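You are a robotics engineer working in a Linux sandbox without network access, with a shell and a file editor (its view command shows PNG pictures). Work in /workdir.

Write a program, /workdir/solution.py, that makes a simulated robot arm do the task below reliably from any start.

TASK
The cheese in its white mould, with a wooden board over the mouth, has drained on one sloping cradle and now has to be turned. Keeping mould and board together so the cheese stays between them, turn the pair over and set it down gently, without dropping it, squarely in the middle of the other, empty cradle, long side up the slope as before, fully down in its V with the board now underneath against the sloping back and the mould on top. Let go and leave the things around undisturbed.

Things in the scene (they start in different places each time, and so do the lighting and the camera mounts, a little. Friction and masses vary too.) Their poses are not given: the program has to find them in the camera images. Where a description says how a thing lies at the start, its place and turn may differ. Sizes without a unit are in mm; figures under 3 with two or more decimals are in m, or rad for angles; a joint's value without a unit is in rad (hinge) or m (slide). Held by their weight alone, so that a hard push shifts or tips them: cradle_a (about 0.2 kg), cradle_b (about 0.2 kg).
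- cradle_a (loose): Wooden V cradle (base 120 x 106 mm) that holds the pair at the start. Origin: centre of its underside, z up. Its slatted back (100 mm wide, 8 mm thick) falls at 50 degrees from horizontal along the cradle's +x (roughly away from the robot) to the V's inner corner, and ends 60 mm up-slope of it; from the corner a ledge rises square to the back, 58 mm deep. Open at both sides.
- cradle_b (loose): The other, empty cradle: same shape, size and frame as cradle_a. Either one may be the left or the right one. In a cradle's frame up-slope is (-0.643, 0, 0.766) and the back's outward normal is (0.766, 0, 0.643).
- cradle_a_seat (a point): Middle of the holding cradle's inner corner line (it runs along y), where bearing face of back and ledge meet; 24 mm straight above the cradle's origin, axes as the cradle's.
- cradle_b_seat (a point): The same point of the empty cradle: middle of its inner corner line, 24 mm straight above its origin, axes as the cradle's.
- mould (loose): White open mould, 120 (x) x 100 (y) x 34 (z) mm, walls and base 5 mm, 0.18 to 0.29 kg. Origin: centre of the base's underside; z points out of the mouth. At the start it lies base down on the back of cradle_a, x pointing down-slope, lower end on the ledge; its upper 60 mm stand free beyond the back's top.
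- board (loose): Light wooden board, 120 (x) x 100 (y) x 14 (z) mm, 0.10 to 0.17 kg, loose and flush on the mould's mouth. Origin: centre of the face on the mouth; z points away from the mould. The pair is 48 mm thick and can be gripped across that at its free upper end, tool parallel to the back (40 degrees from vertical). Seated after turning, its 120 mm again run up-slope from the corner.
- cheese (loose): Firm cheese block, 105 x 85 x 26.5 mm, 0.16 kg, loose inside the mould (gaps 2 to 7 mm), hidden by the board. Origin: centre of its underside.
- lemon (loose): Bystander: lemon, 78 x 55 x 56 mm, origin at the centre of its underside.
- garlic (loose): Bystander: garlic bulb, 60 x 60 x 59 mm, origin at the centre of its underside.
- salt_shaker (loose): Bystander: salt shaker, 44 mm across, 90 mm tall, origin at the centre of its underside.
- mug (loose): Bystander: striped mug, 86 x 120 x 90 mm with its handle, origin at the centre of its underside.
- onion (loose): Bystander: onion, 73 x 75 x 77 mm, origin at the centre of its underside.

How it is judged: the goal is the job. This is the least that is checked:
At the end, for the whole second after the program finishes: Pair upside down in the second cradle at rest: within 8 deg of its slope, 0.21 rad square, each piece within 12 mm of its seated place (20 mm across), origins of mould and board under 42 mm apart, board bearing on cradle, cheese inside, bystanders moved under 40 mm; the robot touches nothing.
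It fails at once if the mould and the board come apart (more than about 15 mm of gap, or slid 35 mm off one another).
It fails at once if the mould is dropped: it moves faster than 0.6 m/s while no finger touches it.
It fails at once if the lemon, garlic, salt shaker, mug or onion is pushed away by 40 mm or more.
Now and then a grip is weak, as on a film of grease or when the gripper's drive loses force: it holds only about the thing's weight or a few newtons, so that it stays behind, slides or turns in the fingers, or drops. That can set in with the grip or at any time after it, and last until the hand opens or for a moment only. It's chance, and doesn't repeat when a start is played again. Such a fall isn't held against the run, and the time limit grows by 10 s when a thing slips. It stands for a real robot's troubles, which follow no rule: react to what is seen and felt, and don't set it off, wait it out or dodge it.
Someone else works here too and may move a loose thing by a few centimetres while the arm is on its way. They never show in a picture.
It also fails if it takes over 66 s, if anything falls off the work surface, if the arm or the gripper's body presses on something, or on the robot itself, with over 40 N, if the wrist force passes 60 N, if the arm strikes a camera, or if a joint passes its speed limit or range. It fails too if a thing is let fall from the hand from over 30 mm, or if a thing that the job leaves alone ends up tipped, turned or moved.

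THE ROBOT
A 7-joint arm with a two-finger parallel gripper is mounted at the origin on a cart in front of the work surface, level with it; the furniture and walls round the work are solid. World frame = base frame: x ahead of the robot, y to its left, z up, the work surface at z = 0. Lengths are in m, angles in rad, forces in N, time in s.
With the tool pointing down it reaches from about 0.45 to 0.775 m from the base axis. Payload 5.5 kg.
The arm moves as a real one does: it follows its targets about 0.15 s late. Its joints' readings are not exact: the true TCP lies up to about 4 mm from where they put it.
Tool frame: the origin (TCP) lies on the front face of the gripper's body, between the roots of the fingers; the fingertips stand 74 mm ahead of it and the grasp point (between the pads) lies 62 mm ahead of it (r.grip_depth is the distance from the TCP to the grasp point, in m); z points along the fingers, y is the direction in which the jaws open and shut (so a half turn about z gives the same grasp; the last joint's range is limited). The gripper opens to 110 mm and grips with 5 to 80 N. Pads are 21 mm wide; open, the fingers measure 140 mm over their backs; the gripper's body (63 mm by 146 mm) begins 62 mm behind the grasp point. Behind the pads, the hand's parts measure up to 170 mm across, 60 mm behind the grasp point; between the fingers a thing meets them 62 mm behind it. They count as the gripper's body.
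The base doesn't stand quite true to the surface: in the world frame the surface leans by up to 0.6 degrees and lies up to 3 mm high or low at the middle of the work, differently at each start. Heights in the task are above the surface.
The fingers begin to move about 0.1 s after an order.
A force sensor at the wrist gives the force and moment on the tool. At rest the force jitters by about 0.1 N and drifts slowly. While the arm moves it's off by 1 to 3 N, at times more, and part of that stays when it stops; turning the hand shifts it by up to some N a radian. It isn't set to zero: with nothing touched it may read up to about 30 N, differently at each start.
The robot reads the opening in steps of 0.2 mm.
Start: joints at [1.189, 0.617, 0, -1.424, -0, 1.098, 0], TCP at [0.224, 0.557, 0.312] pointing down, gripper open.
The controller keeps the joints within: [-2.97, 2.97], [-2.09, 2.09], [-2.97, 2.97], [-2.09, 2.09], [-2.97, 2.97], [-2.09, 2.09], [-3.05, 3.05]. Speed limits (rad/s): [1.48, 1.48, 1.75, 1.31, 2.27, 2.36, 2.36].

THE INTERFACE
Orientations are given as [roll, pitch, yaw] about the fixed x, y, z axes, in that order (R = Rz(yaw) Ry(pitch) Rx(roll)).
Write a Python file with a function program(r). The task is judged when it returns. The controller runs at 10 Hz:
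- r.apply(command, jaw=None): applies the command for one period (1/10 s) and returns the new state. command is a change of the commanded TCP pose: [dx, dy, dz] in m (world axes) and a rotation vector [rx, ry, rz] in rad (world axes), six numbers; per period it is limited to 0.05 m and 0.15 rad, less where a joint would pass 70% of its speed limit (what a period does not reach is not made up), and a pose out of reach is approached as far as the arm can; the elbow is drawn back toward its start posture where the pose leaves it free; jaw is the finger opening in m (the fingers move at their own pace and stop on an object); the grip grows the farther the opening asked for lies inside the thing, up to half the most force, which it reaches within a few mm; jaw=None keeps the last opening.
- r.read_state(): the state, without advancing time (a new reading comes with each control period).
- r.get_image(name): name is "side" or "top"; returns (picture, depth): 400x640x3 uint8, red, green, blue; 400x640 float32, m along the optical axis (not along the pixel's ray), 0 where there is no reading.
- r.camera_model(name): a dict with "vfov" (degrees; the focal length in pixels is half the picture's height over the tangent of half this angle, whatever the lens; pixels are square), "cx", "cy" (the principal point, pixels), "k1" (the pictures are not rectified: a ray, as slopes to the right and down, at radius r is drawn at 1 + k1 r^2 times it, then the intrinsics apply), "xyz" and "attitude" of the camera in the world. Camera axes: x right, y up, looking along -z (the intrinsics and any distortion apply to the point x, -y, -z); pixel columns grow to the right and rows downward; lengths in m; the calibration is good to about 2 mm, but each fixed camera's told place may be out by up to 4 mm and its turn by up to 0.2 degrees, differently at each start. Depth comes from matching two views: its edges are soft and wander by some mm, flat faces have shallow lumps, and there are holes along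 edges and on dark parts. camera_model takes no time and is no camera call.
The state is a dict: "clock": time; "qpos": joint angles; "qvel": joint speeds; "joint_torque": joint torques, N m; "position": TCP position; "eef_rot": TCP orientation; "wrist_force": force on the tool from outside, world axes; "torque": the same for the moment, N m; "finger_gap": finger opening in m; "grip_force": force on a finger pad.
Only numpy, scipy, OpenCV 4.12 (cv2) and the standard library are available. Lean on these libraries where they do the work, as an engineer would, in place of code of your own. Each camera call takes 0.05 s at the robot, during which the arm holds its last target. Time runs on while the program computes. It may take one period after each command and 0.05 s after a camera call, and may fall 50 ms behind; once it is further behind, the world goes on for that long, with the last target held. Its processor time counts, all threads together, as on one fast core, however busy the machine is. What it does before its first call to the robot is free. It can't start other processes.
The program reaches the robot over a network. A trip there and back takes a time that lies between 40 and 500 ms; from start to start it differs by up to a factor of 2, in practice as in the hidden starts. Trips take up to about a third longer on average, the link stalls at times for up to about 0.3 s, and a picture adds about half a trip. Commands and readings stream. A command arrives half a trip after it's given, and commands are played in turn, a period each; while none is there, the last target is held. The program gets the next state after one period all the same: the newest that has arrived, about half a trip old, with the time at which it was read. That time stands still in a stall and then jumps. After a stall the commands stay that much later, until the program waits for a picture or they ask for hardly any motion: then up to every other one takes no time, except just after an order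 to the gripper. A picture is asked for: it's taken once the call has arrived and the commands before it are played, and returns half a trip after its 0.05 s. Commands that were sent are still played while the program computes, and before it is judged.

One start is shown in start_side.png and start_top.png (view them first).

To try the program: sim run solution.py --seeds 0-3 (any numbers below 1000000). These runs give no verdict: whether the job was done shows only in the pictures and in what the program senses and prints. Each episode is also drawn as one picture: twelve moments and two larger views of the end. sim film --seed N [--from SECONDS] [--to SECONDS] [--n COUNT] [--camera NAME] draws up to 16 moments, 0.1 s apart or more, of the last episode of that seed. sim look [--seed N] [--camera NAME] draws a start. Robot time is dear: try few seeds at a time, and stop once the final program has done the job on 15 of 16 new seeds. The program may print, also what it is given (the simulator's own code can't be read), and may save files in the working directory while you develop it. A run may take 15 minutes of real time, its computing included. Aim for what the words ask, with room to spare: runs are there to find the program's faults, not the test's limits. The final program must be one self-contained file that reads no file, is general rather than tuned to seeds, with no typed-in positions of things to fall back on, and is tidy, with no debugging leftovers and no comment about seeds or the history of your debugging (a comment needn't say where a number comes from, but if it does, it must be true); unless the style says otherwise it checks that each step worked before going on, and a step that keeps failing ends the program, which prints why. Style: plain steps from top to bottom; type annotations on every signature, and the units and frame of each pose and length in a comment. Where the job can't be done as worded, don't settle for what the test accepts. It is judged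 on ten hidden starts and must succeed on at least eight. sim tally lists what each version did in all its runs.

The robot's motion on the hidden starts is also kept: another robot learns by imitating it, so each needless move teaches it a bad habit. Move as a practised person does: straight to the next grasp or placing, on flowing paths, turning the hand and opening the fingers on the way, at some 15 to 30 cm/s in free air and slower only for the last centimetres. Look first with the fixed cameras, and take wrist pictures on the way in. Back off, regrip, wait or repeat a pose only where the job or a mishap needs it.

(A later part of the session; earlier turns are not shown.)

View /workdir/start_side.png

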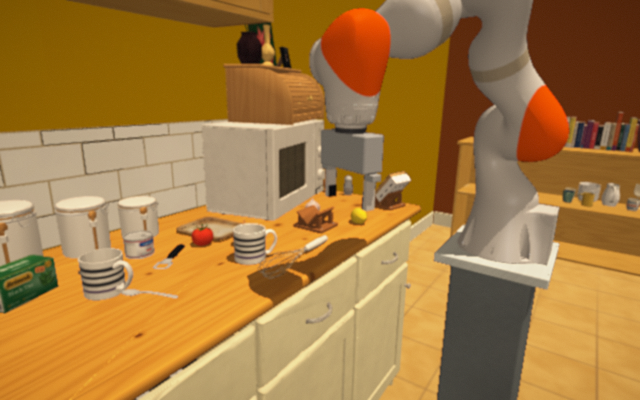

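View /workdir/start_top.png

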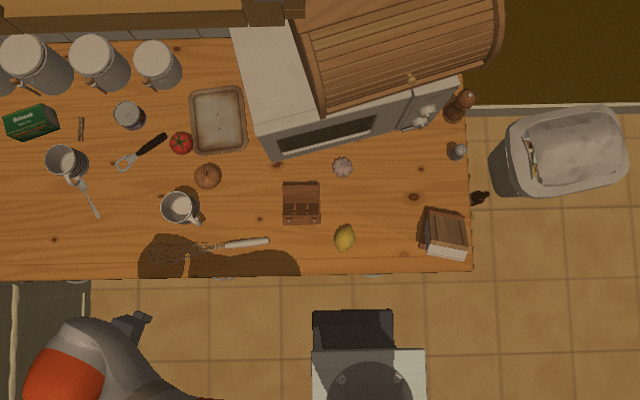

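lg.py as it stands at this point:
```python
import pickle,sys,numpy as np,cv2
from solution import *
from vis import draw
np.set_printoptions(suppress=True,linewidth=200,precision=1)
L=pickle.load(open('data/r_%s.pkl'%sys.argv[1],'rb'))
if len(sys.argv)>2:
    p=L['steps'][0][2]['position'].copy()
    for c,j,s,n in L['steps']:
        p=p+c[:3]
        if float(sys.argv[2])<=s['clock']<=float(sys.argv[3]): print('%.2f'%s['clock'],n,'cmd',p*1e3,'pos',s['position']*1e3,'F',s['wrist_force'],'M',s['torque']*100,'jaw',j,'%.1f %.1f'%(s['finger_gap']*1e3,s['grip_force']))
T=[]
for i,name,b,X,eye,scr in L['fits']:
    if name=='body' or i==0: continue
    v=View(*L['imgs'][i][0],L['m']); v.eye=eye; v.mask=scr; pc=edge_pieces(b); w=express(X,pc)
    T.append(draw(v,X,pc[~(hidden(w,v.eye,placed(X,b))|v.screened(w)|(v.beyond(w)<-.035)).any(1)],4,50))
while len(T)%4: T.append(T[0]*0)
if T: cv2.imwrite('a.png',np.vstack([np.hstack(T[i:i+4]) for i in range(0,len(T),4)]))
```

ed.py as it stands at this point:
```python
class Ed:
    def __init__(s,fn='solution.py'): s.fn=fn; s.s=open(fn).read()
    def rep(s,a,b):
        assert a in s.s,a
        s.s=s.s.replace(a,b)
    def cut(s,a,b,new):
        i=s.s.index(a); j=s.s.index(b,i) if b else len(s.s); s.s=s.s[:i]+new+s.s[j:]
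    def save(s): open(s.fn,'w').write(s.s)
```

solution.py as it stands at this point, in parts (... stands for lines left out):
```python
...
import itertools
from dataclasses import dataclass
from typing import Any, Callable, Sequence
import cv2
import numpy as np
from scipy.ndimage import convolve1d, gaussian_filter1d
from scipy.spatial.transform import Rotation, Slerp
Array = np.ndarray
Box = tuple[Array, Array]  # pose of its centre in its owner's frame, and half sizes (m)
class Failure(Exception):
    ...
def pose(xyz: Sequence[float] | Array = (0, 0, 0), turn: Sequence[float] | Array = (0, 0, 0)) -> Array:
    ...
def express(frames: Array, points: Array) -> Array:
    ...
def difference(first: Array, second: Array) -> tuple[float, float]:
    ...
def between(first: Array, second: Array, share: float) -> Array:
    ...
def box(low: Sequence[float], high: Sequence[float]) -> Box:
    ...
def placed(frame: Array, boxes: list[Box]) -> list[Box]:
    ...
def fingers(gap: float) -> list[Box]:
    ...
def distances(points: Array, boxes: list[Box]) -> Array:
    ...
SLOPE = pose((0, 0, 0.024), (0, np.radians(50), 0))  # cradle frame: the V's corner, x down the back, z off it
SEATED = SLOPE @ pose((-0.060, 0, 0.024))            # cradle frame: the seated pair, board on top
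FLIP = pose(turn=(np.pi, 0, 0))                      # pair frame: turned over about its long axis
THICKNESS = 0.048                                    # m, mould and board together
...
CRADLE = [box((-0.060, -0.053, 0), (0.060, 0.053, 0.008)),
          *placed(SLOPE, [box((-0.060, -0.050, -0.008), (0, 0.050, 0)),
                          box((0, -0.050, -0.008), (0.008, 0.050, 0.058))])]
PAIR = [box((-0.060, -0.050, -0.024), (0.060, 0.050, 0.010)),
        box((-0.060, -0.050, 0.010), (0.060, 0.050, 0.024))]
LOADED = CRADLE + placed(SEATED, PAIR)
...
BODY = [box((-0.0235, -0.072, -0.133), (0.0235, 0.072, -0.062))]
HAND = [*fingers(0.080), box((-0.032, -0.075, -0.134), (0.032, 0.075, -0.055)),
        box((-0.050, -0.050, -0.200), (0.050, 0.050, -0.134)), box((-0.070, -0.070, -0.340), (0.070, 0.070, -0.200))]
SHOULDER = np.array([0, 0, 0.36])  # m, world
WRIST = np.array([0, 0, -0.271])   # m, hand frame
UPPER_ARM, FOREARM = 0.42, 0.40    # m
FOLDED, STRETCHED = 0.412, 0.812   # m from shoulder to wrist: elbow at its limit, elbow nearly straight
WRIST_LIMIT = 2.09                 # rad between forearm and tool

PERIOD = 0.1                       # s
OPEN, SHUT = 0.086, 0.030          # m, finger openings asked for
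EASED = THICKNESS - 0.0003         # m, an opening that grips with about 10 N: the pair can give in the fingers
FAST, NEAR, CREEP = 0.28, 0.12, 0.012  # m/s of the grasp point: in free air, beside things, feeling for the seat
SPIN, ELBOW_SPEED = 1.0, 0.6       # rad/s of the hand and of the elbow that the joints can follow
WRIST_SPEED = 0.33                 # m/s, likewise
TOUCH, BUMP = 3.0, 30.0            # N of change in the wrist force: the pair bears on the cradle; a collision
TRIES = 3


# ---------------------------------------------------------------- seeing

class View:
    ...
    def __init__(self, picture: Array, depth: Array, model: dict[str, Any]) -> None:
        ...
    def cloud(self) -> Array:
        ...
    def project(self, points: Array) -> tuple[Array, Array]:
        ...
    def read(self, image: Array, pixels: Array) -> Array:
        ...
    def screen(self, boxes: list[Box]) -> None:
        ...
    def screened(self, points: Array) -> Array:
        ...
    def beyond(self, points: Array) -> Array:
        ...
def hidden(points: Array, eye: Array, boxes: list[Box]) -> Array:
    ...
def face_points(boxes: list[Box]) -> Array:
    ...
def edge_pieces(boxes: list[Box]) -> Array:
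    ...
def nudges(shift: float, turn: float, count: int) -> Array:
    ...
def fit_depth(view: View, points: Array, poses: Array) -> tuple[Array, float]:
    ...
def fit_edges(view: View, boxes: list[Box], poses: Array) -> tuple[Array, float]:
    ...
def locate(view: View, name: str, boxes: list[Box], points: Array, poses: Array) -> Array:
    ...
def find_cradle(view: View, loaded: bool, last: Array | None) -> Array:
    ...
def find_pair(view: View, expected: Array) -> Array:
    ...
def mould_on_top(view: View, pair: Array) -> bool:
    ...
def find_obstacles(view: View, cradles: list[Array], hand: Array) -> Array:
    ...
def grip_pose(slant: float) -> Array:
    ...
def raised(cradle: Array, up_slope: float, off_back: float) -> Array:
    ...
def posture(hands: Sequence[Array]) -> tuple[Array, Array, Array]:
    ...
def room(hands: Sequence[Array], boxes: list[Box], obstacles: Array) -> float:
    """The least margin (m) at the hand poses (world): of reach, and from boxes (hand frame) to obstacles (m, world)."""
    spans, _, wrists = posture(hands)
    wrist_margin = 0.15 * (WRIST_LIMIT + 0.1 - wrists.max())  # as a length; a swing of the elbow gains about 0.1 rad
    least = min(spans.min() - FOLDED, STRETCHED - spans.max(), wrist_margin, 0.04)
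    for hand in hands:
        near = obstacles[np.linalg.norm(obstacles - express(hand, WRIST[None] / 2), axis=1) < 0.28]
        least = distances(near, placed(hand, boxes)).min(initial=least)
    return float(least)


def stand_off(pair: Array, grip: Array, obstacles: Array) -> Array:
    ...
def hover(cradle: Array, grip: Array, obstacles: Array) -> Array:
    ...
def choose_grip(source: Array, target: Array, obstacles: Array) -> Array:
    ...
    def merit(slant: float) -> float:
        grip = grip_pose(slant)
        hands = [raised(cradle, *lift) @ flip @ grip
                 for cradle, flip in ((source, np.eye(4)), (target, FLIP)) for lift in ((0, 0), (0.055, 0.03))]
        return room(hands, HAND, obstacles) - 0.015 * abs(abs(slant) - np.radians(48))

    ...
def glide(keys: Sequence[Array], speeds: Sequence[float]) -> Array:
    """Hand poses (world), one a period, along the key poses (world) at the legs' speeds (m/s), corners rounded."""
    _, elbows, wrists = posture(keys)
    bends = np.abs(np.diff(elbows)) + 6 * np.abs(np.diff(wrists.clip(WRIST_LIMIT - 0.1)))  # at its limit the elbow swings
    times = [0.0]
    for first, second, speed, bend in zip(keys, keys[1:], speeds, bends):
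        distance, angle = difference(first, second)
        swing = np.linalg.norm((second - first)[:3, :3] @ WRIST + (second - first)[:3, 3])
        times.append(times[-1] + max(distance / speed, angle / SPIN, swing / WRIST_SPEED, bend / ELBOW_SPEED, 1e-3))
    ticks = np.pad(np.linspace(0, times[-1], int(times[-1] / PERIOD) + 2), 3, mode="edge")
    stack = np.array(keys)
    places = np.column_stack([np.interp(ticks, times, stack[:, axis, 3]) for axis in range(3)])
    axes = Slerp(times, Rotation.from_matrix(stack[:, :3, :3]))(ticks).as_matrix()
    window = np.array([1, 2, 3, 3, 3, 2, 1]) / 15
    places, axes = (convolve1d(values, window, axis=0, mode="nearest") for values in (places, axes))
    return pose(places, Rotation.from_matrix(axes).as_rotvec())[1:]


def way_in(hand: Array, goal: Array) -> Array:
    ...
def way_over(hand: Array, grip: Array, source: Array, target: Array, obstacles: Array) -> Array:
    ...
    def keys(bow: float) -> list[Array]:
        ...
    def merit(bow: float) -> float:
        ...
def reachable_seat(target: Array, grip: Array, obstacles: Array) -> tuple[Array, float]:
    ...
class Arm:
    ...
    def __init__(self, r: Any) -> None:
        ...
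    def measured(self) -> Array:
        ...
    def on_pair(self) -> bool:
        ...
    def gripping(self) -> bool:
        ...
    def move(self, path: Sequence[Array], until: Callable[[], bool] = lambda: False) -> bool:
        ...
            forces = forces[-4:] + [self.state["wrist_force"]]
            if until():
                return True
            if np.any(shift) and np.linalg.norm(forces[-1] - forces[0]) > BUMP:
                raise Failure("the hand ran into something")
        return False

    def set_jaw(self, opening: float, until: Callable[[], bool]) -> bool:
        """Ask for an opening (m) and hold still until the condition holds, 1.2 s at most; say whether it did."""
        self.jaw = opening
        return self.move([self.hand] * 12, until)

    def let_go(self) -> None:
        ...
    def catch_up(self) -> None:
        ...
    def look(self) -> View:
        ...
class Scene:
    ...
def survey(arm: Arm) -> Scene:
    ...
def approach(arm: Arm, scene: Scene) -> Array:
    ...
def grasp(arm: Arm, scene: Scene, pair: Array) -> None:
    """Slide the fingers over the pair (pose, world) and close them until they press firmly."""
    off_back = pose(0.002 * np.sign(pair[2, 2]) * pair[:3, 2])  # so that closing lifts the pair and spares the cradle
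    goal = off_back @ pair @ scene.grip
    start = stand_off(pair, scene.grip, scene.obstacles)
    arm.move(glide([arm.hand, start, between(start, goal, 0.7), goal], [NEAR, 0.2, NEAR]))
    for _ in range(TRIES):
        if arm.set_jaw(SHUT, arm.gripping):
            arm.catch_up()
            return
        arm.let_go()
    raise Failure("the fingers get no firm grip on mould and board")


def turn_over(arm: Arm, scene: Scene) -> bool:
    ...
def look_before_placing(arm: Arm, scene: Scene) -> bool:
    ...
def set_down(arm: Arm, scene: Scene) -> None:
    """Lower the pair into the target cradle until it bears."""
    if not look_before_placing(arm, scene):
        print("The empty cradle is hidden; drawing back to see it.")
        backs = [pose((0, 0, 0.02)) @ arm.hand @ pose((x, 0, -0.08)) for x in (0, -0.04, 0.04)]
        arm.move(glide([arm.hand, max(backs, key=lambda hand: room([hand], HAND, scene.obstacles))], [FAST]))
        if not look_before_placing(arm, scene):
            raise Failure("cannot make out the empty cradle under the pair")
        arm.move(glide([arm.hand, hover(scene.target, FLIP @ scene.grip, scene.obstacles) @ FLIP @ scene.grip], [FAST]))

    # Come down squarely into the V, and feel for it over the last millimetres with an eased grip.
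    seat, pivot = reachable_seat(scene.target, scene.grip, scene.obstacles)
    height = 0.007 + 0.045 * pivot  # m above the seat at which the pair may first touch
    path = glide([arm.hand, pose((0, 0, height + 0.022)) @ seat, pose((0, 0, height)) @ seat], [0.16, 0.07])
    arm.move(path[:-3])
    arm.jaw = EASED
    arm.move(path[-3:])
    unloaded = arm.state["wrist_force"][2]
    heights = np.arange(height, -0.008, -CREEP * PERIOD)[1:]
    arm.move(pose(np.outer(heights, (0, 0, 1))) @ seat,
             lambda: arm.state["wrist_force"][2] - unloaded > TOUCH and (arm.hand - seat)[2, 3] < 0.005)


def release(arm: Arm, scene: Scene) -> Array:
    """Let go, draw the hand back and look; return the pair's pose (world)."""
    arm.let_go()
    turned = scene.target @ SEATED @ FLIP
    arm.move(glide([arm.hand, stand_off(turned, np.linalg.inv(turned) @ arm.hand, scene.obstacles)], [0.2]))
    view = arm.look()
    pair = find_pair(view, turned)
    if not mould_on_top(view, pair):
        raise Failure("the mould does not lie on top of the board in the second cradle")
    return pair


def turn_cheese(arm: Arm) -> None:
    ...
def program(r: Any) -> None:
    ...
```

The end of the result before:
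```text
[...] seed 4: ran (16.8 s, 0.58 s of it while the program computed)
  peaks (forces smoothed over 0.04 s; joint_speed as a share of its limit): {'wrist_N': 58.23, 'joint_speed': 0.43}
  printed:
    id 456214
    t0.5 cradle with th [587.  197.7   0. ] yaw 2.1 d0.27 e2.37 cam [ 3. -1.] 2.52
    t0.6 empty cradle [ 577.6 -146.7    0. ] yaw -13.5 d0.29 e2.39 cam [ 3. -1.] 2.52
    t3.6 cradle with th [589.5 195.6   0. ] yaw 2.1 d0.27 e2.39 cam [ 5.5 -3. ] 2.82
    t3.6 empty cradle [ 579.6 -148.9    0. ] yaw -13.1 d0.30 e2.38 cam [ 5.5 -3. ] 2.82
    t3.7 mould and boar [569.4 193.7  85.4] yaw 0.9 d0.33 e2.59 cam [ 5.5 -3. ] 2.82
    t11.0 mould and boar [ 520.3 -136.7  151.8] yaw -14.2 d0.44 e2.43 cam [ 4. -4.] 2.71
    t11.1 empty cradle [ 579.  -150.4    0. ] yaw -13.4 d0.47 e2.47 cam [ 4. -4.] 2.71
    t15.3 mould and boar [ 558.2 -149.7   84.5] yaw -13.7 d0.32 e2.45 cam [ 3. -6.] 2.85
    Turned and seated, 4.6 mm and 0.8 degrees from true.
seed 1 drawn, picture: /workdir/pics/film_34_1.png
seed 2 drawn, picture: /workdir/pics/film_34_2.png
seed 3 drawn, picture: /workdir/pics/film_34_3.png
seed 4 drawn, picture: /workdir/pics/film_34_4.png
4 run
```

```bash
cd /workdir; python3 lg.py 457779 12.8 14.9 | cut -c1-150;echo; python3 lg.py 432336 12.5 15 | cut -c1-150;echo; python3 lg.py 456214 11.9 14.2 | cut -c1-150; echo;python3 lg.py 428330 7.5 12 | cut -c1-150; sim film --seed 2 --from 7.5 --to 10.5 --n 6 --camera top
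```

```text
12.87 3 cmd [491.8 259.6 151.7] pos [475.9 261.4 178.6] F [ 1.7 -7.4 -9.6] M [210.4 102.8  12.4] jaw 0.03 47.9 40.0
12.98 3 cmd [492.1 259.5 147.8] pos [481.4 260.8 172.1] F [ 0.7 -8.7 -7.8] M [201.7 103.3   5.4] jaw 0.03 47.9 40.0
13.07 3 cmd [492.1 259.5 145.3] pos [485.  260.4 166.7] F [ 0.8 -7.5 -8.7] M [205.9 102.    8. ] jaw 0.0477 47.9 40.0
13.18 3 cmd [492.1 259.5 144.1] pos [488.8 259.9 159.4] F [ 0.8 -6.9 -8.6] M [207.9 102.3   9.9] jaw 0.0477 47.9 40.0
13.28 3 cmd [492.1 259.5 143.6] pos [490.9 259.7 153.2] F [ 1.5 -6.9 -9.3] M [209.6 103.8   7.5] jaw 0.0477 47.9 40.0
13.38 3 cmd [492.1 259.5 142.4] pos [491.7 259.6 149.2] F [ 0.9 -7.2 -9.2] M [210.1 104.6   7.7] jaw 0.0477 47.9 40.0
13.48 3 cmd [492.1 259.5 141.2] pos [491.9 259.6 146. ] F [ 0.3 -7.7 -9.1] M [209.9 104.4   6. ] jaw 0.0477 47.9 11.2
13.59 3 cmd [492.1 259.5 140. ] pos [492.  259.6 144.3] F [ 0.6 -7.9 -9.2] M [208.8 103.9   6.5] jaw 0.0477 47.9 11.2
13.69 3 cmd [492.1 259.5 138.8] pos [492.  259.6 143.4] F [ 1.4 -7.6 -8.2] M [193.4  83.8  16.2] jaw 0.0477 47.9 11.2
13.73 3 cmd [492.1 259.5 137.6] pos [492.1 259.6 143. ] F [ 1.2 -7.4 -8.2] M [194.3  83.8  15.3] jaw 0.0477 47.9 11.2
13.88 3 cmd [492.1 259.5 136.4] pos [492.1 259.6 141.4] F [-0.2 -8.1 -4.2] M [136.9  57.7  -7.5] jaw 0.0477 47.9 11.2
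13.99 3 cmd [492.1 259.5 136.4] pos [492.3 259.5 140.6] F [ 3.8 -6.4  8.2] M [-30.3 -57.4  51.6] jaw 0.086 47.9 11.6
14.07 3 cmd [492.1 259.5 136.4] pos [492.4 259.4 140.2] F [-0.  -4.6 22.7] M [-219.9 -170.2   21.9] jaw 0.086 47.9 11.4
14.18 3 cmd [492.1 259.5 136.4] pos [492.8 259.3 139.4] F [ 6.6 -4.  32.9] M [-370.5 -312.   116.3] jaw 0.086 47.9 13.4
14.27 3 cmd [492.1 259.5 136.4] pos [493.  259.3 138.9] F [ 7.  -2.5 39.9] M [-470.2 -385.7  142.8] jaw 0.086 48.1 16.1
14.39 3 cmd [492.1 259.5 136.4] pos [492.1 259.5 136.6] F [ 0.3 -7.7 -3.5] M [123.4  52.4   6.2] jaw 0.086 78.4 0.0
14.46 3 cmd [491.6 260.5 137.1] pos [492.1 259.5 136.5] F [ 0.3 -7.5 -3.6] M [122.1  51.2   6.7] jaw 0.086 84.1 0.0
14.59 3 cmd [490.2 263.5 139. ] pos [492.1 259.5 136.4] F [ 0.4 -7.5 -3.5] M [123.1  51.2   7.2] jaw 0.086 85.8 0.0
14.69 3 cmd [487.4 269.4 142.9] pos [492.1 259.5 136.4] F [ 0.4 -7.7 -3.6] M [123.2  52.1   7.1] jaw 0.086 86.0 0.0
14.79 3 cmd [483.1 278.2 148.7] pos [492.  259.7 136.6] F [ 0.7 -8.  -3.5] M [121.7  51.2   7.7] jaw 0.086 86.0 0.0
14.88 3 cmd [477.5 290.  156.4] pos [491.6 260.6 137.2] F [ 0.9 -7.9 -3.3] M [122.6  52.2   7.9] jaw 0.086 86.0 0.0

12.53 3 cmd [497.4 195.4 152.4] pos [479.7 201.8 181.4] F [ 4.6 -0.5 -4.4] M [220.7  58.7   8.5] jaw 0.03 47.9 39.9
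12.62 3 cmd [497.7 195.3 148.8] pos [485.  199.9 175.4] F [ 5.6 -0.5 -5.5] M [223.4  57.3  11. ] jaw 0.03 47.9 39.9
12.71 3 cmd [497.7 195.3 146.4] pos [489.9 198.2 169. ] F [ 5.7  0.5 -5.5] M [224.8  57.3  13. ] jaw 0.0477 47.9 39.9
12.84 3 cmd [497.7 195.3 145.2] pos [494.7 196.4 160.1] F [ 5.1 -0.5 -5.6] M [225.3  57.8  12.7] jaw 0.0477 47.9 39.9
12.93 3 cmd [497.7 195.3 144.8] pos [496.5 195.8 155. ] F [ 5.9  0.3 -6.2] M [226.   58.3  12.8] jaw 0.0477 47.9 39.9
13.03 3 cmd [497.7 195.3 143.6] pos [497.2 195.5 151. ] F [ 5.5 -0.2 -5.6] M [227.1  59.4  10.6] jaw 0.0477 47.9 39.9
13.14 3 cmd [497.7 195.3 142.4] pos [497.5 195.4 147.5] F [ 5.  -0.2 -5.6] M [223.8  57.8  10.7] jaw 0.0477 47.9 11.2
13.21 3 cmd [497.7 195.3 141.2] pos [497.6 195.4 146.2] F [ 4.7 -0.  -5.6] M [225.8  60.   10.1] jaw 0.0477 47.9 11.2
13.31 3 cmd [497.7 195.3 140. ] pos [497.6 195.4 145.1] F [ 4.6 -0.4 -5.6] M [225.1  59.7   8.9] jaw 0.0477 47.9 11.2
13.42 3 cmd [497.7 195.3 138.8] pos [497.6 195.4 144.3] F [ 4.8 -0.4 -5.4] M [223.8  58.6   9.7] jaw 0.0477 47.9 11.2
13.53 3 cmd [497.7 195.3 137.6] pos [497.6 195.4 143.1] F [ 5.1 -0.3 -5.8] M [223.1  58.9   9.4] jaw 0.0477 47.9 11.2
13.64 3 cmd [497.7 195.3 136.4] pos [497.6 195.4 141.8] F [ 6.  -0.4 -4.5] M [209.   41.5  16.3] jaw 0.0477 47.9 11.1
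13.71 3 cmd [497.7 195.3 135.2] pos [497.6 195.4 141. ] F [ 5.5 -0.5 -4.7] M [209.9  41.8  16.3] jaw 0.0477 47.9 11.2
13.80 3 cmd [497.7 195.3 134. ] pos [497.6 195.4 139.9] F [ 5.  -0.6 -4. ] M [210.   42.4  15.9] jaw 0.0477 47.9 11.2
13.93 3 cmd [497.7 195.3 132.8] pos [497.6 195.3 138.7] F [1.5 0.9 5.8] M [ 50.6  20.6 -42.4] jaw 0.0477 48.1 14.9
14.04 3 cmd [497.7 195.3 132.8] pos [497.6 195.2 137.7] F [-0.5  4.5 20.1] M [-164.    -8.1  -61.3] jaw 0.086 48.1 19.2
14.14 3 cmd [497.7 195.3 132.8] pos [497.7 195.1 137.2] F [-1.4  4.6 34.3] M [-397.6 -104.7  -81.4] jaw 0.086 48.1 18.2
14.24 3 cmd [497.7 195.3 132.8] pos [497.9 195.  136.6] F [ 1.6  7.  46.1] M [-617.7 -209.8  -16.1] jaw 0.086 48.1 18.3
14.33 3 cmd [497.7 195.3 132.8] pos [498.2 194.9 136. ] F [ 6.4  7.3 55. ] M [-758.3 -302.7   67.1] jaw 0.086 48.1 19.1
14.45 3 cmd [497.7 195.3 132.8] pos [497.8 195.3 133.4] F [ 4.2  0.2 -1.2] M [136.   31.6   6.6] jaw 0.086 65.2 0.0
14.53 3 cmd [497.4 196.4 133.3] pos [497.7 195.3 132.9] F [ 4.8  0.1 -0.3] M [129.2  28.4   7.6] jaw 0.086 81.5 0.0
14.57 3 cmd [496.7 199.7 135. ] pos [497.7 195.3 132.8] F [ 4.6 -0.1 -0. ] M [129.9  28.9   8.1] jaw 0.086 84.4 0.0
14.72 3 cmd [495.3 206.4 138.5] pos [497.7 195.3 132.7] F [4.4 0.  0. ] M [128.6  28.9   8.2] jaw 0.086 86.0 0.0
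14.85 3 cmd [493.1 216.3 143.6] pos [497.7 195.3 132.8] F [ 4.3 -0.3 -0. ] M [129.3  27.9   8.1] jaw 0.086 86.0 0.0
14.93 3 cmd [490.3 229.5 150.5] pos [497.6 195.8 133. ] F [ 4.4 -0.7 -0.1] M [127.8  27.7   7.3] jaw 0.086 86.0 0.0
14.93 3 cmd [487.2 243.9 158. ] pos [497.6 195.8 133. ] F [ 4.4 -0.7 -0.1] M [127.8  27.7   7.3] jaw 0.086 86.0 0.0
14.93 3 cmd [484.3 257.2 164.8] pos [497.6 195.8 133. ] F [ 4.4 -0.7 -0.1] M [127.8  27.7   7.3] jaw 0.086 86.0 0.0

11.99 3 cmd [ 508.2 -186.8  147.4] pos [ 484.3 -180.3  184.8] F [-10.6  -0.1  -6.9] M [-160.3  179.1   13.8] jaw 0.03 47.9 40.0
12.08 3 cmd [ 508.7 -186.9  143.3] pos [ 490.6 -182.1  177.6] F [-10.4   0.   -7.7] M [-162.2  178.8   13.3] jaw 0.03 47.9 40.0
12.19 3 cmd [ 508.7 -186.9  140.7] pos [ 497.6 -184.   168.4] F [-10.5   0.5  -7.7] M [-165.5  177.2   11.6] jaw 0.0477 47.9 40.0
12.28 3 cmd [ 508.7 -186.9  139.4] pos [ 502.  -185.2  161.4] F [-10.1   0.8  -8.1] M [-166.3  178.    10.5] jaw 0.0477 47.9 40.0
12.38 3 cmd [ 508.7 -186.9  138.9] pos [ 505.6 -186.1  154. ] F [-10.2  -0.2  -7.3] M [-167.   178.1   13.4] jaw 0.0477 47.9 40.0
12.47 3 cmd [ 508.7 -186.9  137.7] pos [ 507.4 -186.7  148.6] F [-10.8  -0.   -8.3] M [-168.4  179.6   11.8] jaw 0.0477 47.9 40.0
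12.58 3 cmd [ 508.7 -186.9  136.5] pos [ 508.3 -186.9  143.5] F [-10.8   0.4  -8.6] M [-166.8  181.2   13.1] jaw 0.0477 47.9 28.6
12.69 3 cmd [ 508.7 -186.9  135.3] pos [ 508.5 -186.9  140.7] F [-10.7   0.4  -8. ] M [-168.2  179.9   14.1] jaw 0.0477 47.9 11.6
12.78 3 cmd [ 508.7 -186.9  134.1] pos [ 508.5 -187.   139.5] F [-10.9   0.   -8. ] M [-166.6  178.9   13.7] jaw 0.0477 47.9 11.6
12.87 3 cmd [ 508.7 -186.9  132.9] pos [ 508.5 -187.   138.7] F [-10.9   0.2  -8. ] M [-164.9  179.2   13.4] jaw 0.0477 47.9 11.6
12.97 3 cmd [ 508.7 -186.9  131.7] pos [ 508.6 -187.   137.7] F [-10.4   0.   -6.5] M [-154.3  158.8    3.1] jaw 0.0477 47.9 10.7
13.05 3 cmd [ 508.7 -186.9  130.5] pos [ 508.7 -186.9  137.1] F [-14.   -1.9   6.5] M [-2.6 61.1 22.3] jaw 0.0477 47.9 11.0
13.12 3 cmd [ 508.7 -186.9  130.5] pos [ 508.8 -186.8  136.7] F [-16.2  -3.5  18.8] M [134.  -82.   31.1] jaw 0.086 47.9 11.7
13.22 3 cmd [ 508.7 -186.9  130.5] pos [ 509.1 -186.8  136.2] F [-13.4  -4.5  26.5] M [ 215.  -211.8  -18.8] jaw 0.086 47.9 12.4
13.38 3 cmd [ 508.7 -186.9  130.5] pos [ 509.6 -186.8  134.9] F [-7.8 -7.  40.6] M [ 358.1 -447.7 -125.6] jaw 0.086 48.1 15.8
13.48 3 cmd [ 508.7 -186.9  130.5] pos [ 509.9 -186.8  134.2] F [-6.9 -9.6 50.8] M [ 463.5 -582.8 -165.3] jaw 0.086 48.1 19.7
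13.58 3 cmd [ 508.7 -186.9  130.5] pos [ 509.9 -186.9  133.1] F [-11.4  -1.   -3. ] M [-106.2  108.4    4.3] jaw 0.086 51.2 0.0
13.68 3 cmd [ 508.  -187.7  131.1] pos [ 508.7 -187.   130.7] F [-12.5  -0.6  -0.9] M [-93.5 103.9  14.2] jaw 0.086 78.4 0.0
13.78 3 cmd [ 505.8 -190.2  133. ] pos [ 508.7 -187.   130.6] F [-12.2  -1.   -0.8] M [-92.  101.6  11.6] jaw 0.086 84.8 0.0
13.88 3 cmd [ 501.4 -195.1  136.8] pos [ 508.7 -187.   130.6] F [-12.2  -1.1  -0.7] M [-90.7 102.1  14.3] jaw 0.086 85.8 0.0
13.94 3 cmd [ 494.8 -202.5  142.5] pos [ 508.7 -187.   130.6] F [-12.   -1.   -0.9] M [-93.  103.6  12.9] jaw 0.086 86.0 0.0
14.01 3 cmd [ 486.  -212.3  150. ] pos [ 508.7 -187.   130.5] F [-12.   -0.8  -0.9] M [-94.2 104.   13.3] jaw 0.086 86.0 0.0
14.17 3 cmd [ 476.4 -223.   158.1] pos [ 508.2 -187.4  130.9] F [-10.1   0.8  -3. ] M [-101.2  110.9   14.2] jaw 0.086 86.0 0.0

7.50 2 cmd [550.6 247.7 181.4] pos [542.2 235.8 179.8] F [ -0.7  -3.5 -14.5] M [101.7 -69.5   2.4] jaw 0.086 86.0 0.0
7.62 2 cmd [551.2 248.9 181.4] pos [542.4 236.5 179.9] F [ -0.6  -3.9 -14.2] M [101.2 -69.7   2.8] jaw 0.086 86.0 0.0
7.71 2 cmd [551.9 250.  181.2] pos [542.3 236.9 179.9] F [ -0.7  -3.8 -14.8] M [101.9 -69.5   3.7] jaw 0.086 86.0 0.0
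7.81 2 cmd [553.3 250.3 179.9] pos [541.9 237.  179.9] F [ -0.8  -3.7 -14.7] M [102.5 -70.2   2.4] jaw 0.086 86.0 0.0
7.91 2 cmd [556.  249.1 176.4] pos [541.4 237.  179.8] F [ -0.8  -3.8 -14.6] M [102.4 -70.5   3.2] jaw 0.086 86.0 0.0
8.01 2 cmd [560.2 246.2 170.4] pos [540.8 237.  179.8] F [ -0.5  -3.7 -14.2] M [101.9 -69.1   1.9] jaw 0.086 86.0 0.0
8.11 2 cmd [565.7 241.8 162.3] pos [540.5 236.7 179.4] F [ -0.2  -3.5 -13.7] M [101.5 -68.9   1.2] jaw 0.086 86.0 0.0
8.17 2 cmd [572.1 236.4 152.8] pos [540.6 236.4 178.7] F [ -0.7  -3.8 -13.9] M [100.4 -67.8  -0.2] jaw 0.086 86.0 0.0
8.30 2 cmd [578.3 230.9 143.4] pos [542.1 234.7 175.6] F [ -1.2  -2.9 -13.8] M [ 99.7 -68.2  -1.4] jaw 0.086 86.0 0.0
8.38 2 cmd [583.4 226.2 135.7] pos [544.2 232.9 172.3] F [ -0.8  -3.1 -13.5] M [100.5 -67.7  -2.7] jaw 0.086 86.0 0.0
8.51 2 cmd [586.8 223.1 130.5] pos [549.4 228.2 164.1] F [ -1.   -3.5 -14.2] M [101.1 -68.4  -0.4] jaw 0.086 86.0 0.0
8.61 2 cmd [588.8 221.3 127.4] pos [554.9 223.1 155.5] F [ -0.3  -3.8 -15.3] M [102.5 -69.6   1.3] jaw 0.086 86.0 0.0
8.70 2 cmd [589.8 220.5 126. ] pos [560.2 218.  147.2] F [ -0.1  -3.9 -15. ] M [102.2 -70.8   3. ] jaw 0.086 86.0 0.0
8.78 2 cmd [590.1 220.2 125.5] pos [564.1 214.  140.8] F [ -0.2  -4.4 -15.1] M [103.3 -72.7   4.1] jaw 0.086 86.0 0.0
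8.86 2 cmd [590.1 220.2 125.5] pos [567.7 210.1 134.8] F [ -0.7  -4.1 -14.7] M [104.5 -71.4   4.8] jaw 0.03 86.0 0.0
8.99 2 cmd [590.1 220.2 125.5] pos [571.5 205.9 128.3] F [ -0.6  -2.5 -13.7] M [103.4 -69.8   0.1] jaw 0.03 86.0 0.0
9.11 2 cmd [590.1 220.2 125.5] pos [573.4 204.  125.4] F [ -0.1  -2.  -13.9] M [ 97.7 -68.   -0.8] jaw 0.03 86.0 0.0
9.16 2 cmd [590.1 220.2 125.5] pos [573.8 203.6 124.7] F [  0.2  -2.6 -14.2] M [ 96.5 -66.6  -0.8] jaw 0.03 86.0 0.0
9.31 2 cmd [590.1 220.2 125.5] pos [574.3 203.1 123.9] F [  0.   -2.  -13.8] M [ 96.3 -66.5  -2.1] jaw 0.03 63.0 0.0
9.41 2 cmd [590.1 220.2 125.5] pos [575.  202.8 125. ] F [-0.1 -8.  21.5] M [-596.6  166.5   56.9] jaw 0.03 47.9 40.1
9.47 2 cmd [589.8 220.6 126.1] pos [575.  202.8 125. ] F [-1.4 -8.1 20.6] M [-574.4  165.6   30.8] jaw 0.03 47.9 40.1
9.55 2 cmd [589.2 221.7 128.1] pos [575.  202.8 125. ] F [-1.9 -7.9 20.9] M [-578.   170.7   23.2] jaw 0.03 47.9 40.1
9.62 2 cmd [587.8 223.9 132.1] pos [575.  202.8 125. ] F [-2.  -8.  20.9] M [-579.1  172.3   20.7] jaw 0.03 47.9 40.1
9.81 2 cmd [585.8 227.2 137.9] pos [574.9 202.8 125. ] F [ 2.4 -8.8 16.2] M [-509.4  113.3   99.4] jaw 0.03 47.9 40.1
9.91 2 cmd [583.2 231.5 145.6] pos [574.7 203.  125.1] F [ 4.3 -8.   5.5] M [-337.2   12.9  119.4] jaw 0.03 47.9 40.1
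9.99 2 cmd [580.1 236.5 154.5] pos [574.3 203.4 125.4] F [  1.3  -5.4 -10.5] M [ -8.7 -60.   49.1] jaw 0.03 47.9 40.0
picture: /workdir/pics/part_0_2.png
```

```bash
cd /workdir; cat > inh.py <<'E'
import pickle,sys,numpy as np
from solution import *
np.set_printoptions(suppress=True,linewidth=200,precision=1)
def H(s): return pose(s['position'],Rotation.from_euler('xyz',s['eef_rot']).as_rotvec())@pose((0,0,.0615))
for k in sys.argv[1:]:
    L=pickle.load(open('data/r_%s.pkl'%k,'rb')); F=L['fits']
    P=[f for f in F if 'mould' in f[1] and f[3][2,3]>.11][0]; i=P[0]
    A=[f for f in F if 'with the' in f[1] and f[0]==i-1][0]; B=[f for f in F if 'empty' in f[1] and f[0]==i-1][0]; B2=[f for f in F if 'empty' in f[1] and f[0]==i][0]
    g=[s[2] for s in L['steps'] if s[2]['grip_force']>30][0]
    g0=np.linalg.inv(A[3]@SEATED)@H(g); g1=np.linalg.inv(P[3])@H(L['imgs'][i][1])
    S=[s[2] for s in L['steps'] if s[3]==i+1]; f0=S[0]['wrist_force'][2]
    T=pose(P[4]-B[4])@B[3]
    if difference(T,B2[3])[0]>.004: T=B2[3]
    seat=T@SEATED@FLIP@g1
    c=[[(H(s)-seat)[2,3]*1e3 for s in S if s['wrist_force'][2]-f0>th and (H(s)-seat)[2,3]<.012][:1] for th in (4,)]
    dz=[]
    for f in [f for f in F if f[1]=='body']:
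        v=View(*L['imgs'][f[0]][0],L['m']); p=face_points(BODY); w=express(f[3],p); w=w[~hidden(w,v.eye,placed(f[3],BODY))&(np.abs(p[:,1])<.06)&(np.abs(p[:,2]+.0975)<.025)]
        dz.append(np.nanmedian(v.beyond(w))*1e3 if len(w) else np.nan)
    print(k,'grasp',g0[:3,3]*1e3,'hover',g1[:3,3]*1e3,'rot %.1f'%np.degrees(difference(g0,g1)[1]),'contact',np.array(c).ravel(),'hand lower by depth',np.array(dz),'dF grasp',g['wrist_force']-L['imgs'][i-1][1]['wrist_force'])
E
python3 inh.py 444288 457779 432336 456214
```

```text
444288 grasp [-28.3   5.8   2.5] hover [-22.5   5.4   0. ] rot 0.5 contact [2.3] hand lower by depth [ 0.5 -2.1  4.5] dF grasp [ 0.4  0.2 11.9]
457779 grasp [-27.7  -5.3   1.8] hover [-26.   -2.8  -0. ] rot 0.5 contact [4.8] hand lower by depth [-224.3   -5.8    3.     4.8] dF grasp [ 0.2 -0.2 -5.1]
432336 grasp [-28.8  -6.4   1.9] hover [-32.   -4.1   0. ] rot 0.2 contact [1.] hand lower by depth [-237.2   -9.2   -0.2   -2.3] dF grasp [ 0.3 -0.3 -4.7]
456214 grasp [-28.3   5.5   2.9] hover [-20.9   4.9   0. ] rot 0.3 contact [5.1] hand lower by depth [-219.6    2.4   -0.6    3.6] dF grasp [ 0.7  1.7 20.6]
```

```bash
cd /workdir; python3 - <<'E'
from ed import Ed
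e=Ed()
e.rep("0.28, 0.12, 0.012  #","0.28, 0.12, 0.004  #")
e.rep("TOUCH, BUMP = 3.0,","LEAD = 0.0018                      # m that a command may run ahead of the hand near the stiff seat\nTOUCH, BUMP = 2.5,")
e.rep("0.15 * (WRIST_LIMIT + 0.1 - wrists.max())  # as a length; a swing of the elbow gains about 0.1 rad","0.2 * (WRIST_LIMIT + 0.02 - wrists.max())  # weighed as a length")
e.rep("    bends = np.abs(np.diff(elbows)) + 6 * np.abs(np.diff(wrists.clip(WRIST_LIMIT - 0.1)))  # at its limit the elbow swings\n","")
e.rep("_, elbows, wrists = posture(keys)","bends = np.abs(np.diff(posture(keys)[1]))")
e.rep("""        hands = [raised(cradle, *lift) @ flip @ grip
                 for cradle, flip in ((source, np.eye(4)), (target, FLIP)) for lift in ((0, 0), (0.055, 0.03))]
        return room(hands,""","""        pairs = [raised(source, 0, 0), raised(source, 0.055, 0.03), raised(target, 0.055, 0.03) @ FLIP, raised(target, 0, 0) @ FLIP]
        return room([pair @ grip for pair in pairs],""")
e.rep("pose(0.002 * np.sign","pose(0.004 * np.sign")
e.rep("    def set_jaw(",'''    def arrive(self, path: Array) -> None:
        """Step through hand poses (world) and make sure of the last, as the controller drops what it cannot reach."""
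        goal = path[-1]
        for _ in range(TRIES):
            trail = np.vstack([[self.hand], path])[-12:]  # the readings run a few periods behind
            self.move(path)
            hand = self.measured()
            line = np.linspace(trail[:-1, :3, 3], trail[1:, :3, 3], 20)
            if (np.linalg.norm(line - hand[:3, 3], axis=-1).min() < 0.002
                    and min(difference(passed, hand)[1] for passed in trail) < 0.02):
                return
            self.move([self.hand] * 8)
            self.catch_up()
            path = glide([self.hand, goal], [NEAR / 2])
        raise Failure("the arm cannot reach the pose it needs")

    def feel_down(self, depth: float) -> None:
        """Creep straight down by at most a depth (m), until the cradle takes the weight off the hand."""
        def lag() -> float:
            return (self.measured() - self.hand)[2, 3]

        self.move([self.hand] * 10, lambda: lag() < LEAD)
        floor, hanging = self.hand[2, 3] - depth, self.state["wrist_force"][2]
        for _ in range(int(2 * depth / CREEP / PERIOD)):
            if self.state["wrist_force"][2] - hanging > TOUCH or self.hand[2, 3] < floor:
                break
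            self.move([pose((0, 0, -np.clip(LEAD - lag(), 0, CREEP * PERIOD))) @ self.hand])
        self.move([pose((0, 0, np.clip(lag(), 0, LEAD))) @ self.hand])

    def set_jaw(''')
e.rep("    arm.move(glide([arm.hand, start, between","    arm.arrive(glide([arm.hand, start, between")
e.cut("    height = 0.007","\n\ndef release","""    height = 0.008 + 0.045 * pivot  # m above the seat at which the pair may first touch
    arm.arrive(glide([arm.hand, pose((0, 0, height + 0.022)) @ seat, pose((0, 0, height)) @ seat], [0.16, 0.08]))
    arm.jaw = EASED
    arm.feel_down(height + 0.008)
""")
e.save()
E
export OMP_NUM_THREADS=1 OPENBLAS_NUM_THREADS=1; python3 plan_test.py | grep -e c3 -e 424089 -e 457154 -e 421802 -e 441639
cat solution.py wrap.txt > dev.py; sim run dev.py --seeds 2-5;  python3 inh.py 428330 432336 456214 422131; python3 lg.py 456214 12.3 15.2 | cut -c1-150
```

```text
c3_428330 t0.30 1899 slant  66 fold [41, 17, 9, 10, 24] clr [47, 12, 2, 82, 35, 26] 26 43 v 0.45 3 qmax [1.56 0.44 2.06 1.54 2.11 0.63] q6 2.18 2.16
d_421802. t0.26 2068 slant  48 fold [76, 59, 59, 110, 145] clr [95, 55, 49, 168, 34, 18] 23 42 v 0.45 0 qmax [1.35 0.45 1.82 1.3  1.8  0.38] q6 1.87 1.83
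d_424089. t0.29 1919 slant  60 fold [78, 49, 25, 26, 54] clr [70, 32, 32, 60, 35, 21] 24 41 v 0.4 0 qmax [1.43 0.42 2.02 1.5  1.83 0.54] q6 1.93 1.9
d_441639. t0.29 1919 slant -63 fold [34, 51, 33, 80, 80] clr [118, 90, 49, 13, 39, 18] 42 46 v 0.45 3 qmax [1.38 0.47 1.99 1.4  1.63 0.71] q6 1.4 1.62
d_457154. t0.29 1913 slant  60 fold [121, 122, 22, 22, 66] clr [71, 39, 40, 119, 25, 18] 23 41 v 0.43 0 qmax [1.25 0.49 2.03 1.44 1.79 0.54] q6 1.88 1.77
seed 2: ran (18.56 s, 0.44 s of it while the program computed)
  peaks (forces smoothed over 0.04 s; joint_speed as a share of its limit): {'wrist_N': 9.94, 'joint_speed': 0.51}; upsets: ['cradle_b was moved 19 mm at 9.5 s']
  printed:
    id 428330
    t0.4 cradle with th [582.2 127.9   0. ] yaw -40.8 d0.25 e2.14 cam [-1.5 -2.5] 2.51
    t0.4 empty cradle [487.2 -50.8   0. ] yaw -17.9 d0.36 e1.85 cam [-1.5 -2.5] 2.51
    t3.6 cradle with th [579.6 129.    0. ] yaw -40.0 d0.34 e1.97 cam [-4.  -2.5] 2.84
    t3.6 empty cradle [484.7 -50.5   0. ] yaw -17.3 d0.32 e1.89 cam [-4.  -2.5] 2.84
    t3.6 mould and boar [563.4 141.8  85.9] yaw -40.5 d0.39 e2.32 cam [-4.  -2.5] 2.84
    t10.3 mould and boar [439.5 -80.8 148.3] yaw -17.4 d0.45 e3.24 cam [-3.  -2.5] 2.99
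    t10.4 empty cradle [502.5 -59.9   0. ] yaw -17.8 d0.43 e1.90 cam [-3.  -2.5] 2.99
    t17.1 mould and boar [482.8 -56.5  84.9] yaw -17.3 d0.29 e3.23 cam [-5. -4.] 3.15
    Turned and seated, 2.7 mm and 0.8 degrees from true.
seed 3: ran (19.15 s, 0.57 s of it while the program computed)
  peaks (forces smoothed over 0.04 s; joint_speed as a share of its limit): {'wrist_N': 6.59, 'joint_speed': 0.45}; upsets: ['cradle_b was moved 25 mm at 2.9 s']
  printed:
    id 432336
    t0.4 cradle with th [471.7 -55.7   0. ] yaw 5.4 d0.21 e2.20 cam [1.5 2.5] 2.92
    t0.5 empty cradle [561.9 106.9   0. ] yaw -13.8 d0.31 e2.12 cam [1.5 2.5] 2.92
    t5.1 cradle with th [470.1 -53.5   0. ] yaw 5.5 d0.24 e2.18 cam [-0.5  4.5] 3.12
    t5.2 empty cradle [546.4 129.9   0. ] yaw -13.5 d0.31 e2.15 cam [-0.5  4.5] 3.12
    t5.2 mould and boar [449.5 -55.3  86. ] yaw 5.8 d0.25 e2.49 cam [-0.5  4.5] 3.12
    t11.5 mould and boar [495.3 144.6 142.9] yaw -13.3 d0.42 e3.97 cam [1.5 2.5] 2.79
    t11.6 empty cradle [549.3 127.6   0. ] yaw -13.5 d0.51 e2.39 cam [1.5 2.5] 2.79
    t17.7 mould and boar [529.6 135.4  85.3] yaw -13.3 d0.24 e3.54 cam [2.  4.5] 2.98
    Turned and seated, 2.8 mm and 0.3 degrees from true.
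seed 4: ran (17.92 s, 0.46 s of it while the program computed)
  peaks (forces smoothed over 0.04 s; joint_speed as a share of its limit): {'wrist_N': 22.0, 'joint_speed': 0.43}
  printed:
    id 456214
    t0.5 cradle with th [587.  197.7   0. ] yaw 2.1 d0.27 e2.37 cam [ 3. -1.] 2.52
    t0.6 empty cradle [ 577.6 -146.7    0. ] yaw -13.5 d0.29 e2.39 cam [ 3. -1.] 2.52
    t3.5 cradle with th [589.2 195.7   0. ] yaw 1.9 d0.30 e2.36 cam [ 5.5 -3. ] 2.81
    t3.6 empty cradle [ 580.3 -148.5    0. ] yaw -12.9 d0.27 e2.38 cam [ 5.5 -3. ] 2.81
    t3.6 mould and boar [568.8 193.7  85.7] yaw 0.7 d0.34 e2.55 cam [ 5.5 -3. ] 2.81
    t10.9 mould and boar [ 521.3 -136.5  151.3] yaw -14.0 d0.43 e2.40 cam [ 4. -4.] 2.71
    t10.9 empty cradle [ 578.7 -150.1    0. ] yaw -13.8 d0.45 e2.46 cam [ 4. -4.] 2.71
    t16.4 mould and boar [ 558.8 -149.4   84.6] yaw -13.5 d0.30 e2.45 cam [ 3.  -5.5] 2.81
    Turned and seated, 4.5 mm and 0.8 degrees from true.
seed 5: ran (18.46 s, 0.41 s of it while the program computed)
  peaks (forces smoothed over 0.04 s; joint_speed as a share of its limit): {'wrist_N': 12.65, 'joint_speed': 0.5}
  printed:
    id 422131
    t0.5 cradle with th [ 563.3 -212.8    0. ] yaw -36.4 d0.29 e2.03 cam [0.5 0. ] 2.41
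    t0.5 empty cradle [599.7 206.    0. ] yaw -18.1 d0.29 e2.37 cam [0.5 0. ] 2.41
    t5.6 cradle with th [ 564.5 -214.3    0. ] yaw -37.4 d0.23 e2.04 cam [ 2. -1.] 2.72
    t5.6 empty cradle [601.1 205.2   0. ] yaw -17.9 d0.34 e2.40 cam [ 2. -1.] 2.72
    t5.7 mould and boar [ 548.1 -200.7   86.7] yaw -36.8 d0.30 e2.20 cam [ 2. -1.] 2.72
    t12.6 mould and boar [549.8 225.  145. ] yaw -18.2 d0.49 e3.16 cam [1. 2.] 2.35
    t12.6 empty cradle [599.9 208.2   0. ] yaw -18.3 d0.51 e2.51 cam [1. 2.] 2.35
    t17.0 mould and boar [582.1 215.8  84.5] yaw -17.5 d0.27 e2.98 cam [0.5 2. ] 2.69
    Turned and seated, 2.1 mm and 0.6 degrees from true.
seed 2 drawn, picture: /workdir/pics/film_38_2.png
seed 3 drawn, picture: /workdir/pics/film_38_3.png
seed 4 drawn, picture: /workdir/pics/film_38_4.png
seed 5 drawn, picture: /workdir/pics/film_38_5.png
4 run
428330 grasp [-28.6   7.    4. ] hover [-25.7   5.   -0. ] rot 0.6 contact [-1.] hand lower by depth [-235.7   -0.2   -3.9   -2.1] dF grasp [-1.   0.3 -0.9]
432336 grasp [-28.7  -6.6   3.9] hover [-32.7  -4.4   0. ] rot 0.1 contact [1.8] hand lower by depth [-237.2   -9.8   -1.5   -1. ] dF grasp [-0.1  0.1 -4.5]
456214 grasp [-28.3   5.6   4.1] hover [-21.6   5.1  -0. ] rot 0.2 contact [5.] hand lower by depth [-219.6    2.2    1.8    3.1] dF grasp [-2.6  1.4  3.5]
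422131 grasp [-29.4  -6.5   3.8] hover [-29.9  -3.3   0. ] rot 1.2 contact [7.] hand lower by depth [-232.   -12.6    2.     7.6] dF grasp [-1.   1.1 -4.6]
12.38 3 cmd [ 509.  -186.8  140.4] pos [ 508.5 -186.8  145.9] F [-10.7  -0.3  -7.3] M [-166.3  179.1   12.9] jaw 0.0477 47.9 40.0
12.50 3 cmd [ 509.  -186.8  140.4] pos [ 508.8 -186.8  142.5] F [-11.1  -0.1  -8.2] M [-167.8  179.4   13.5] jaw 0.0477 47.9 40.0
12.61 3 cmd [ 509.  -186.8  140.4] pos [ 508.8 -186.9  140.9] F [-11.    0.6  -8.3] M [-167.4  179.8   14.6] jaw 0.0477 47.9 40.0
12.70 3 cmd [ 509.  -186.8  140. ] pos [ 508.9 -186.9  140.4] F [-11.1   0.4  -7.7] M [-166.7  178.1   15. ] jaw 0.0477 47.9 28.6
12.79 3 cmd [ 509.  -186.8  139.6] pos [ 508.9 -186.9  140.2] F [-10.8   0.2  -7.7] M [-166.   177.7   13.5] jaw 0.0477 47.9 11.5
12.88 3 cmd [ 509.  -186.8  139.2] pos [ 508.9 -186.9  140.2] F [-10.9   0.3  -7.8] M [-165.7  177.1   15.1] jaw 0.0477 47.9 11.5
12.98 3 cmd [ 509.  -186.8  138.8] pos [ 508.9 -186.9  140.2] F [-11.    0.3  -7.5] M [-166.1  178.5   14.5] jaw 0.0477 47.9 11.5
13.07 3 cmd [ 509.  -186.8  138.4] pos [ 508.9 -186.9  140.1] F [-11.    0.1  -7.7] M [-165.8  176.6   14.2] jaw 0.0477 47.9 11.5
13.13 3 cmd [ 509.  -186.8  138.3] pos [ 508.9 -186.9  140. ] F [-11.1   0.1  -7.8] M [-164.4  177.2   14.6] jaw 0.0477 47.9 11.5
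13.23 3 cmd [ 509.  -186.8  138.2] pos [ 508.9 -186.9  139.7] F [-11.    0.4  -7.6] M [-164.4  177.2   14.2] jaw 0.0477 47.9 11.5
13.40 3 cmd [ 509.  -186.8  137.8] pos [ 508.9 -186.9  139. ] F [-11.    0.4  -7.5] M [-165.3  177.2   15.1] jaw 0.0477 47.9 11.5
13.50 3 cmd [ 509.  -186.8  137.4] pos [ 508.9 -186.9  138.6] F [-11.1   0.4  -7.9] M [-165.5  177.2   15.4] jaw 0.0477 47.9 11.5
13.60 3 cmd [ 509.  -186.8  137. ] pos [ 508.9 -186.9  138.3] F [-11.    0.4  -7.8] M [-165.7  176.6   14.8] jaw 0.0477 47.9 11.5
13.70 3 cmd [ 509.  -186.8  136.6] pos [ 508.9 -186.9  138.1] F [-11.    0.6  -7.9] M [-166.   177.7   14.7] jaw 0.0477 47.9 11.5
13.79 3 cmd [ 509.  -186.8  136.2] pos [ 508.9 -186.9  138. ] F [-10.9   0.3  -7.8] M [-165.2  177.7   14.7] jaw 0.0477 47.9 11.5
13.88 3 cmd [ 509.  -186.8  136.1] pos [ 508.9 -186.9  137.7] F [-10.6   0.4  -7.4] M [-158.9  168.7    8.2] jaw 0.0477 47.9 11.4
13.96 3 cmd [ 509.  -186.8  135.9] pos [ 508.9 -186.9  137.5] F [-11.8  -0.4  -4.3] M [-121.5  144.1   15.9] jaw 0.0477 47.9 11.2
14.03 3 cmd [ 509.  -186.8  137.5] pos [ 508.9 -186.8  137.4] F [-12.3  -0.5  -1.1] M [-79.3 109.7  18.3] jaw 0.0477 47.9 11.1
14.18 3 cmd [ 509.  -186.8  137.5] pos [ 509.1 -186.7  137.2] F [-13.9  -1.5   8.2] M [29.2 24.5 24.2] jaw 0.086 47.9 11.3
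14.28 3 cmd [ 509.  -186.8  137.5] pos [ 509.2 -186.7  137. ] F [-15.1  -2.2  14. ] M [ 92.3 -19.7  33.1] jaw 0.086 47.9 11.5
14.38 3 cmd [ 509.  -186.8  137.5] pos [ 509.2 -186.7  136.9] F [-17.   -2.9  17.8] M [126.  -49.7  49. ] jaw 0.086 47.9 11.7
14.49 3 cmd [ 509.  -186.8  137.5] pos [ 509.2 -186.6  136.9] F [-15.   -1.7  15.4] M [110.  -48.2  33.4] jaw 0.086 47.9 11.6
14.60 3 cmd [ 509.  -186.8  137.5] pos [ 509.1 -186.7  137.2] F [-9.5  1.  -2.4] M [-79.6  91.7   8. ] jaw 0.086 47.9 11.2
14.70 3 cmd [ 509.  -186.8  137.5] pos [ 509.  -186.8  137.4] F [-10.9   0.4  -2.6] M [-99.7 109.1  15. ] jaw 0.086 73.2 0.0
14.78 3 cmd [ 508.3 -187.6  138.1] pos [ 509.  -186.8  137.5] F [-10.7   0.2  -2.6] M [-100.3  109.5   14.5] jaw 0.086 83.9 0.0
14.89 3 cmd [ 506.1 -190.1  140. ] pos [ 509.  -186.8  137.5] F [-10.7   0.2  -2.7] M [-99.2 110.   13.9] jaw 0.086 85.8 0.0
14.98 3 cmd [ 501.7 -195.   143.8] pos [ 509.  -186.8  137.5] F [-10.6   0.3  -2.6] M [-100.5  109.2   14.2] jaw 0.086 86.0 0.0
15.11 3 cmd [ 495.1 -202.4  149.4] pos [ 509.  -186.8  137.5] F [-10.8   0.2  -2.7] M [-100.3  109.3   13.6] jaw 0.086 86.0 0.0
15.20 3 cmd [ 486.4 -212.3  157. ] pos [ 508.9 -186.9  137.6] F [-10.5   0.2  -2.7] M [-100.9  109.3   14.8] jaw 0.086 86.0 0.0
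```

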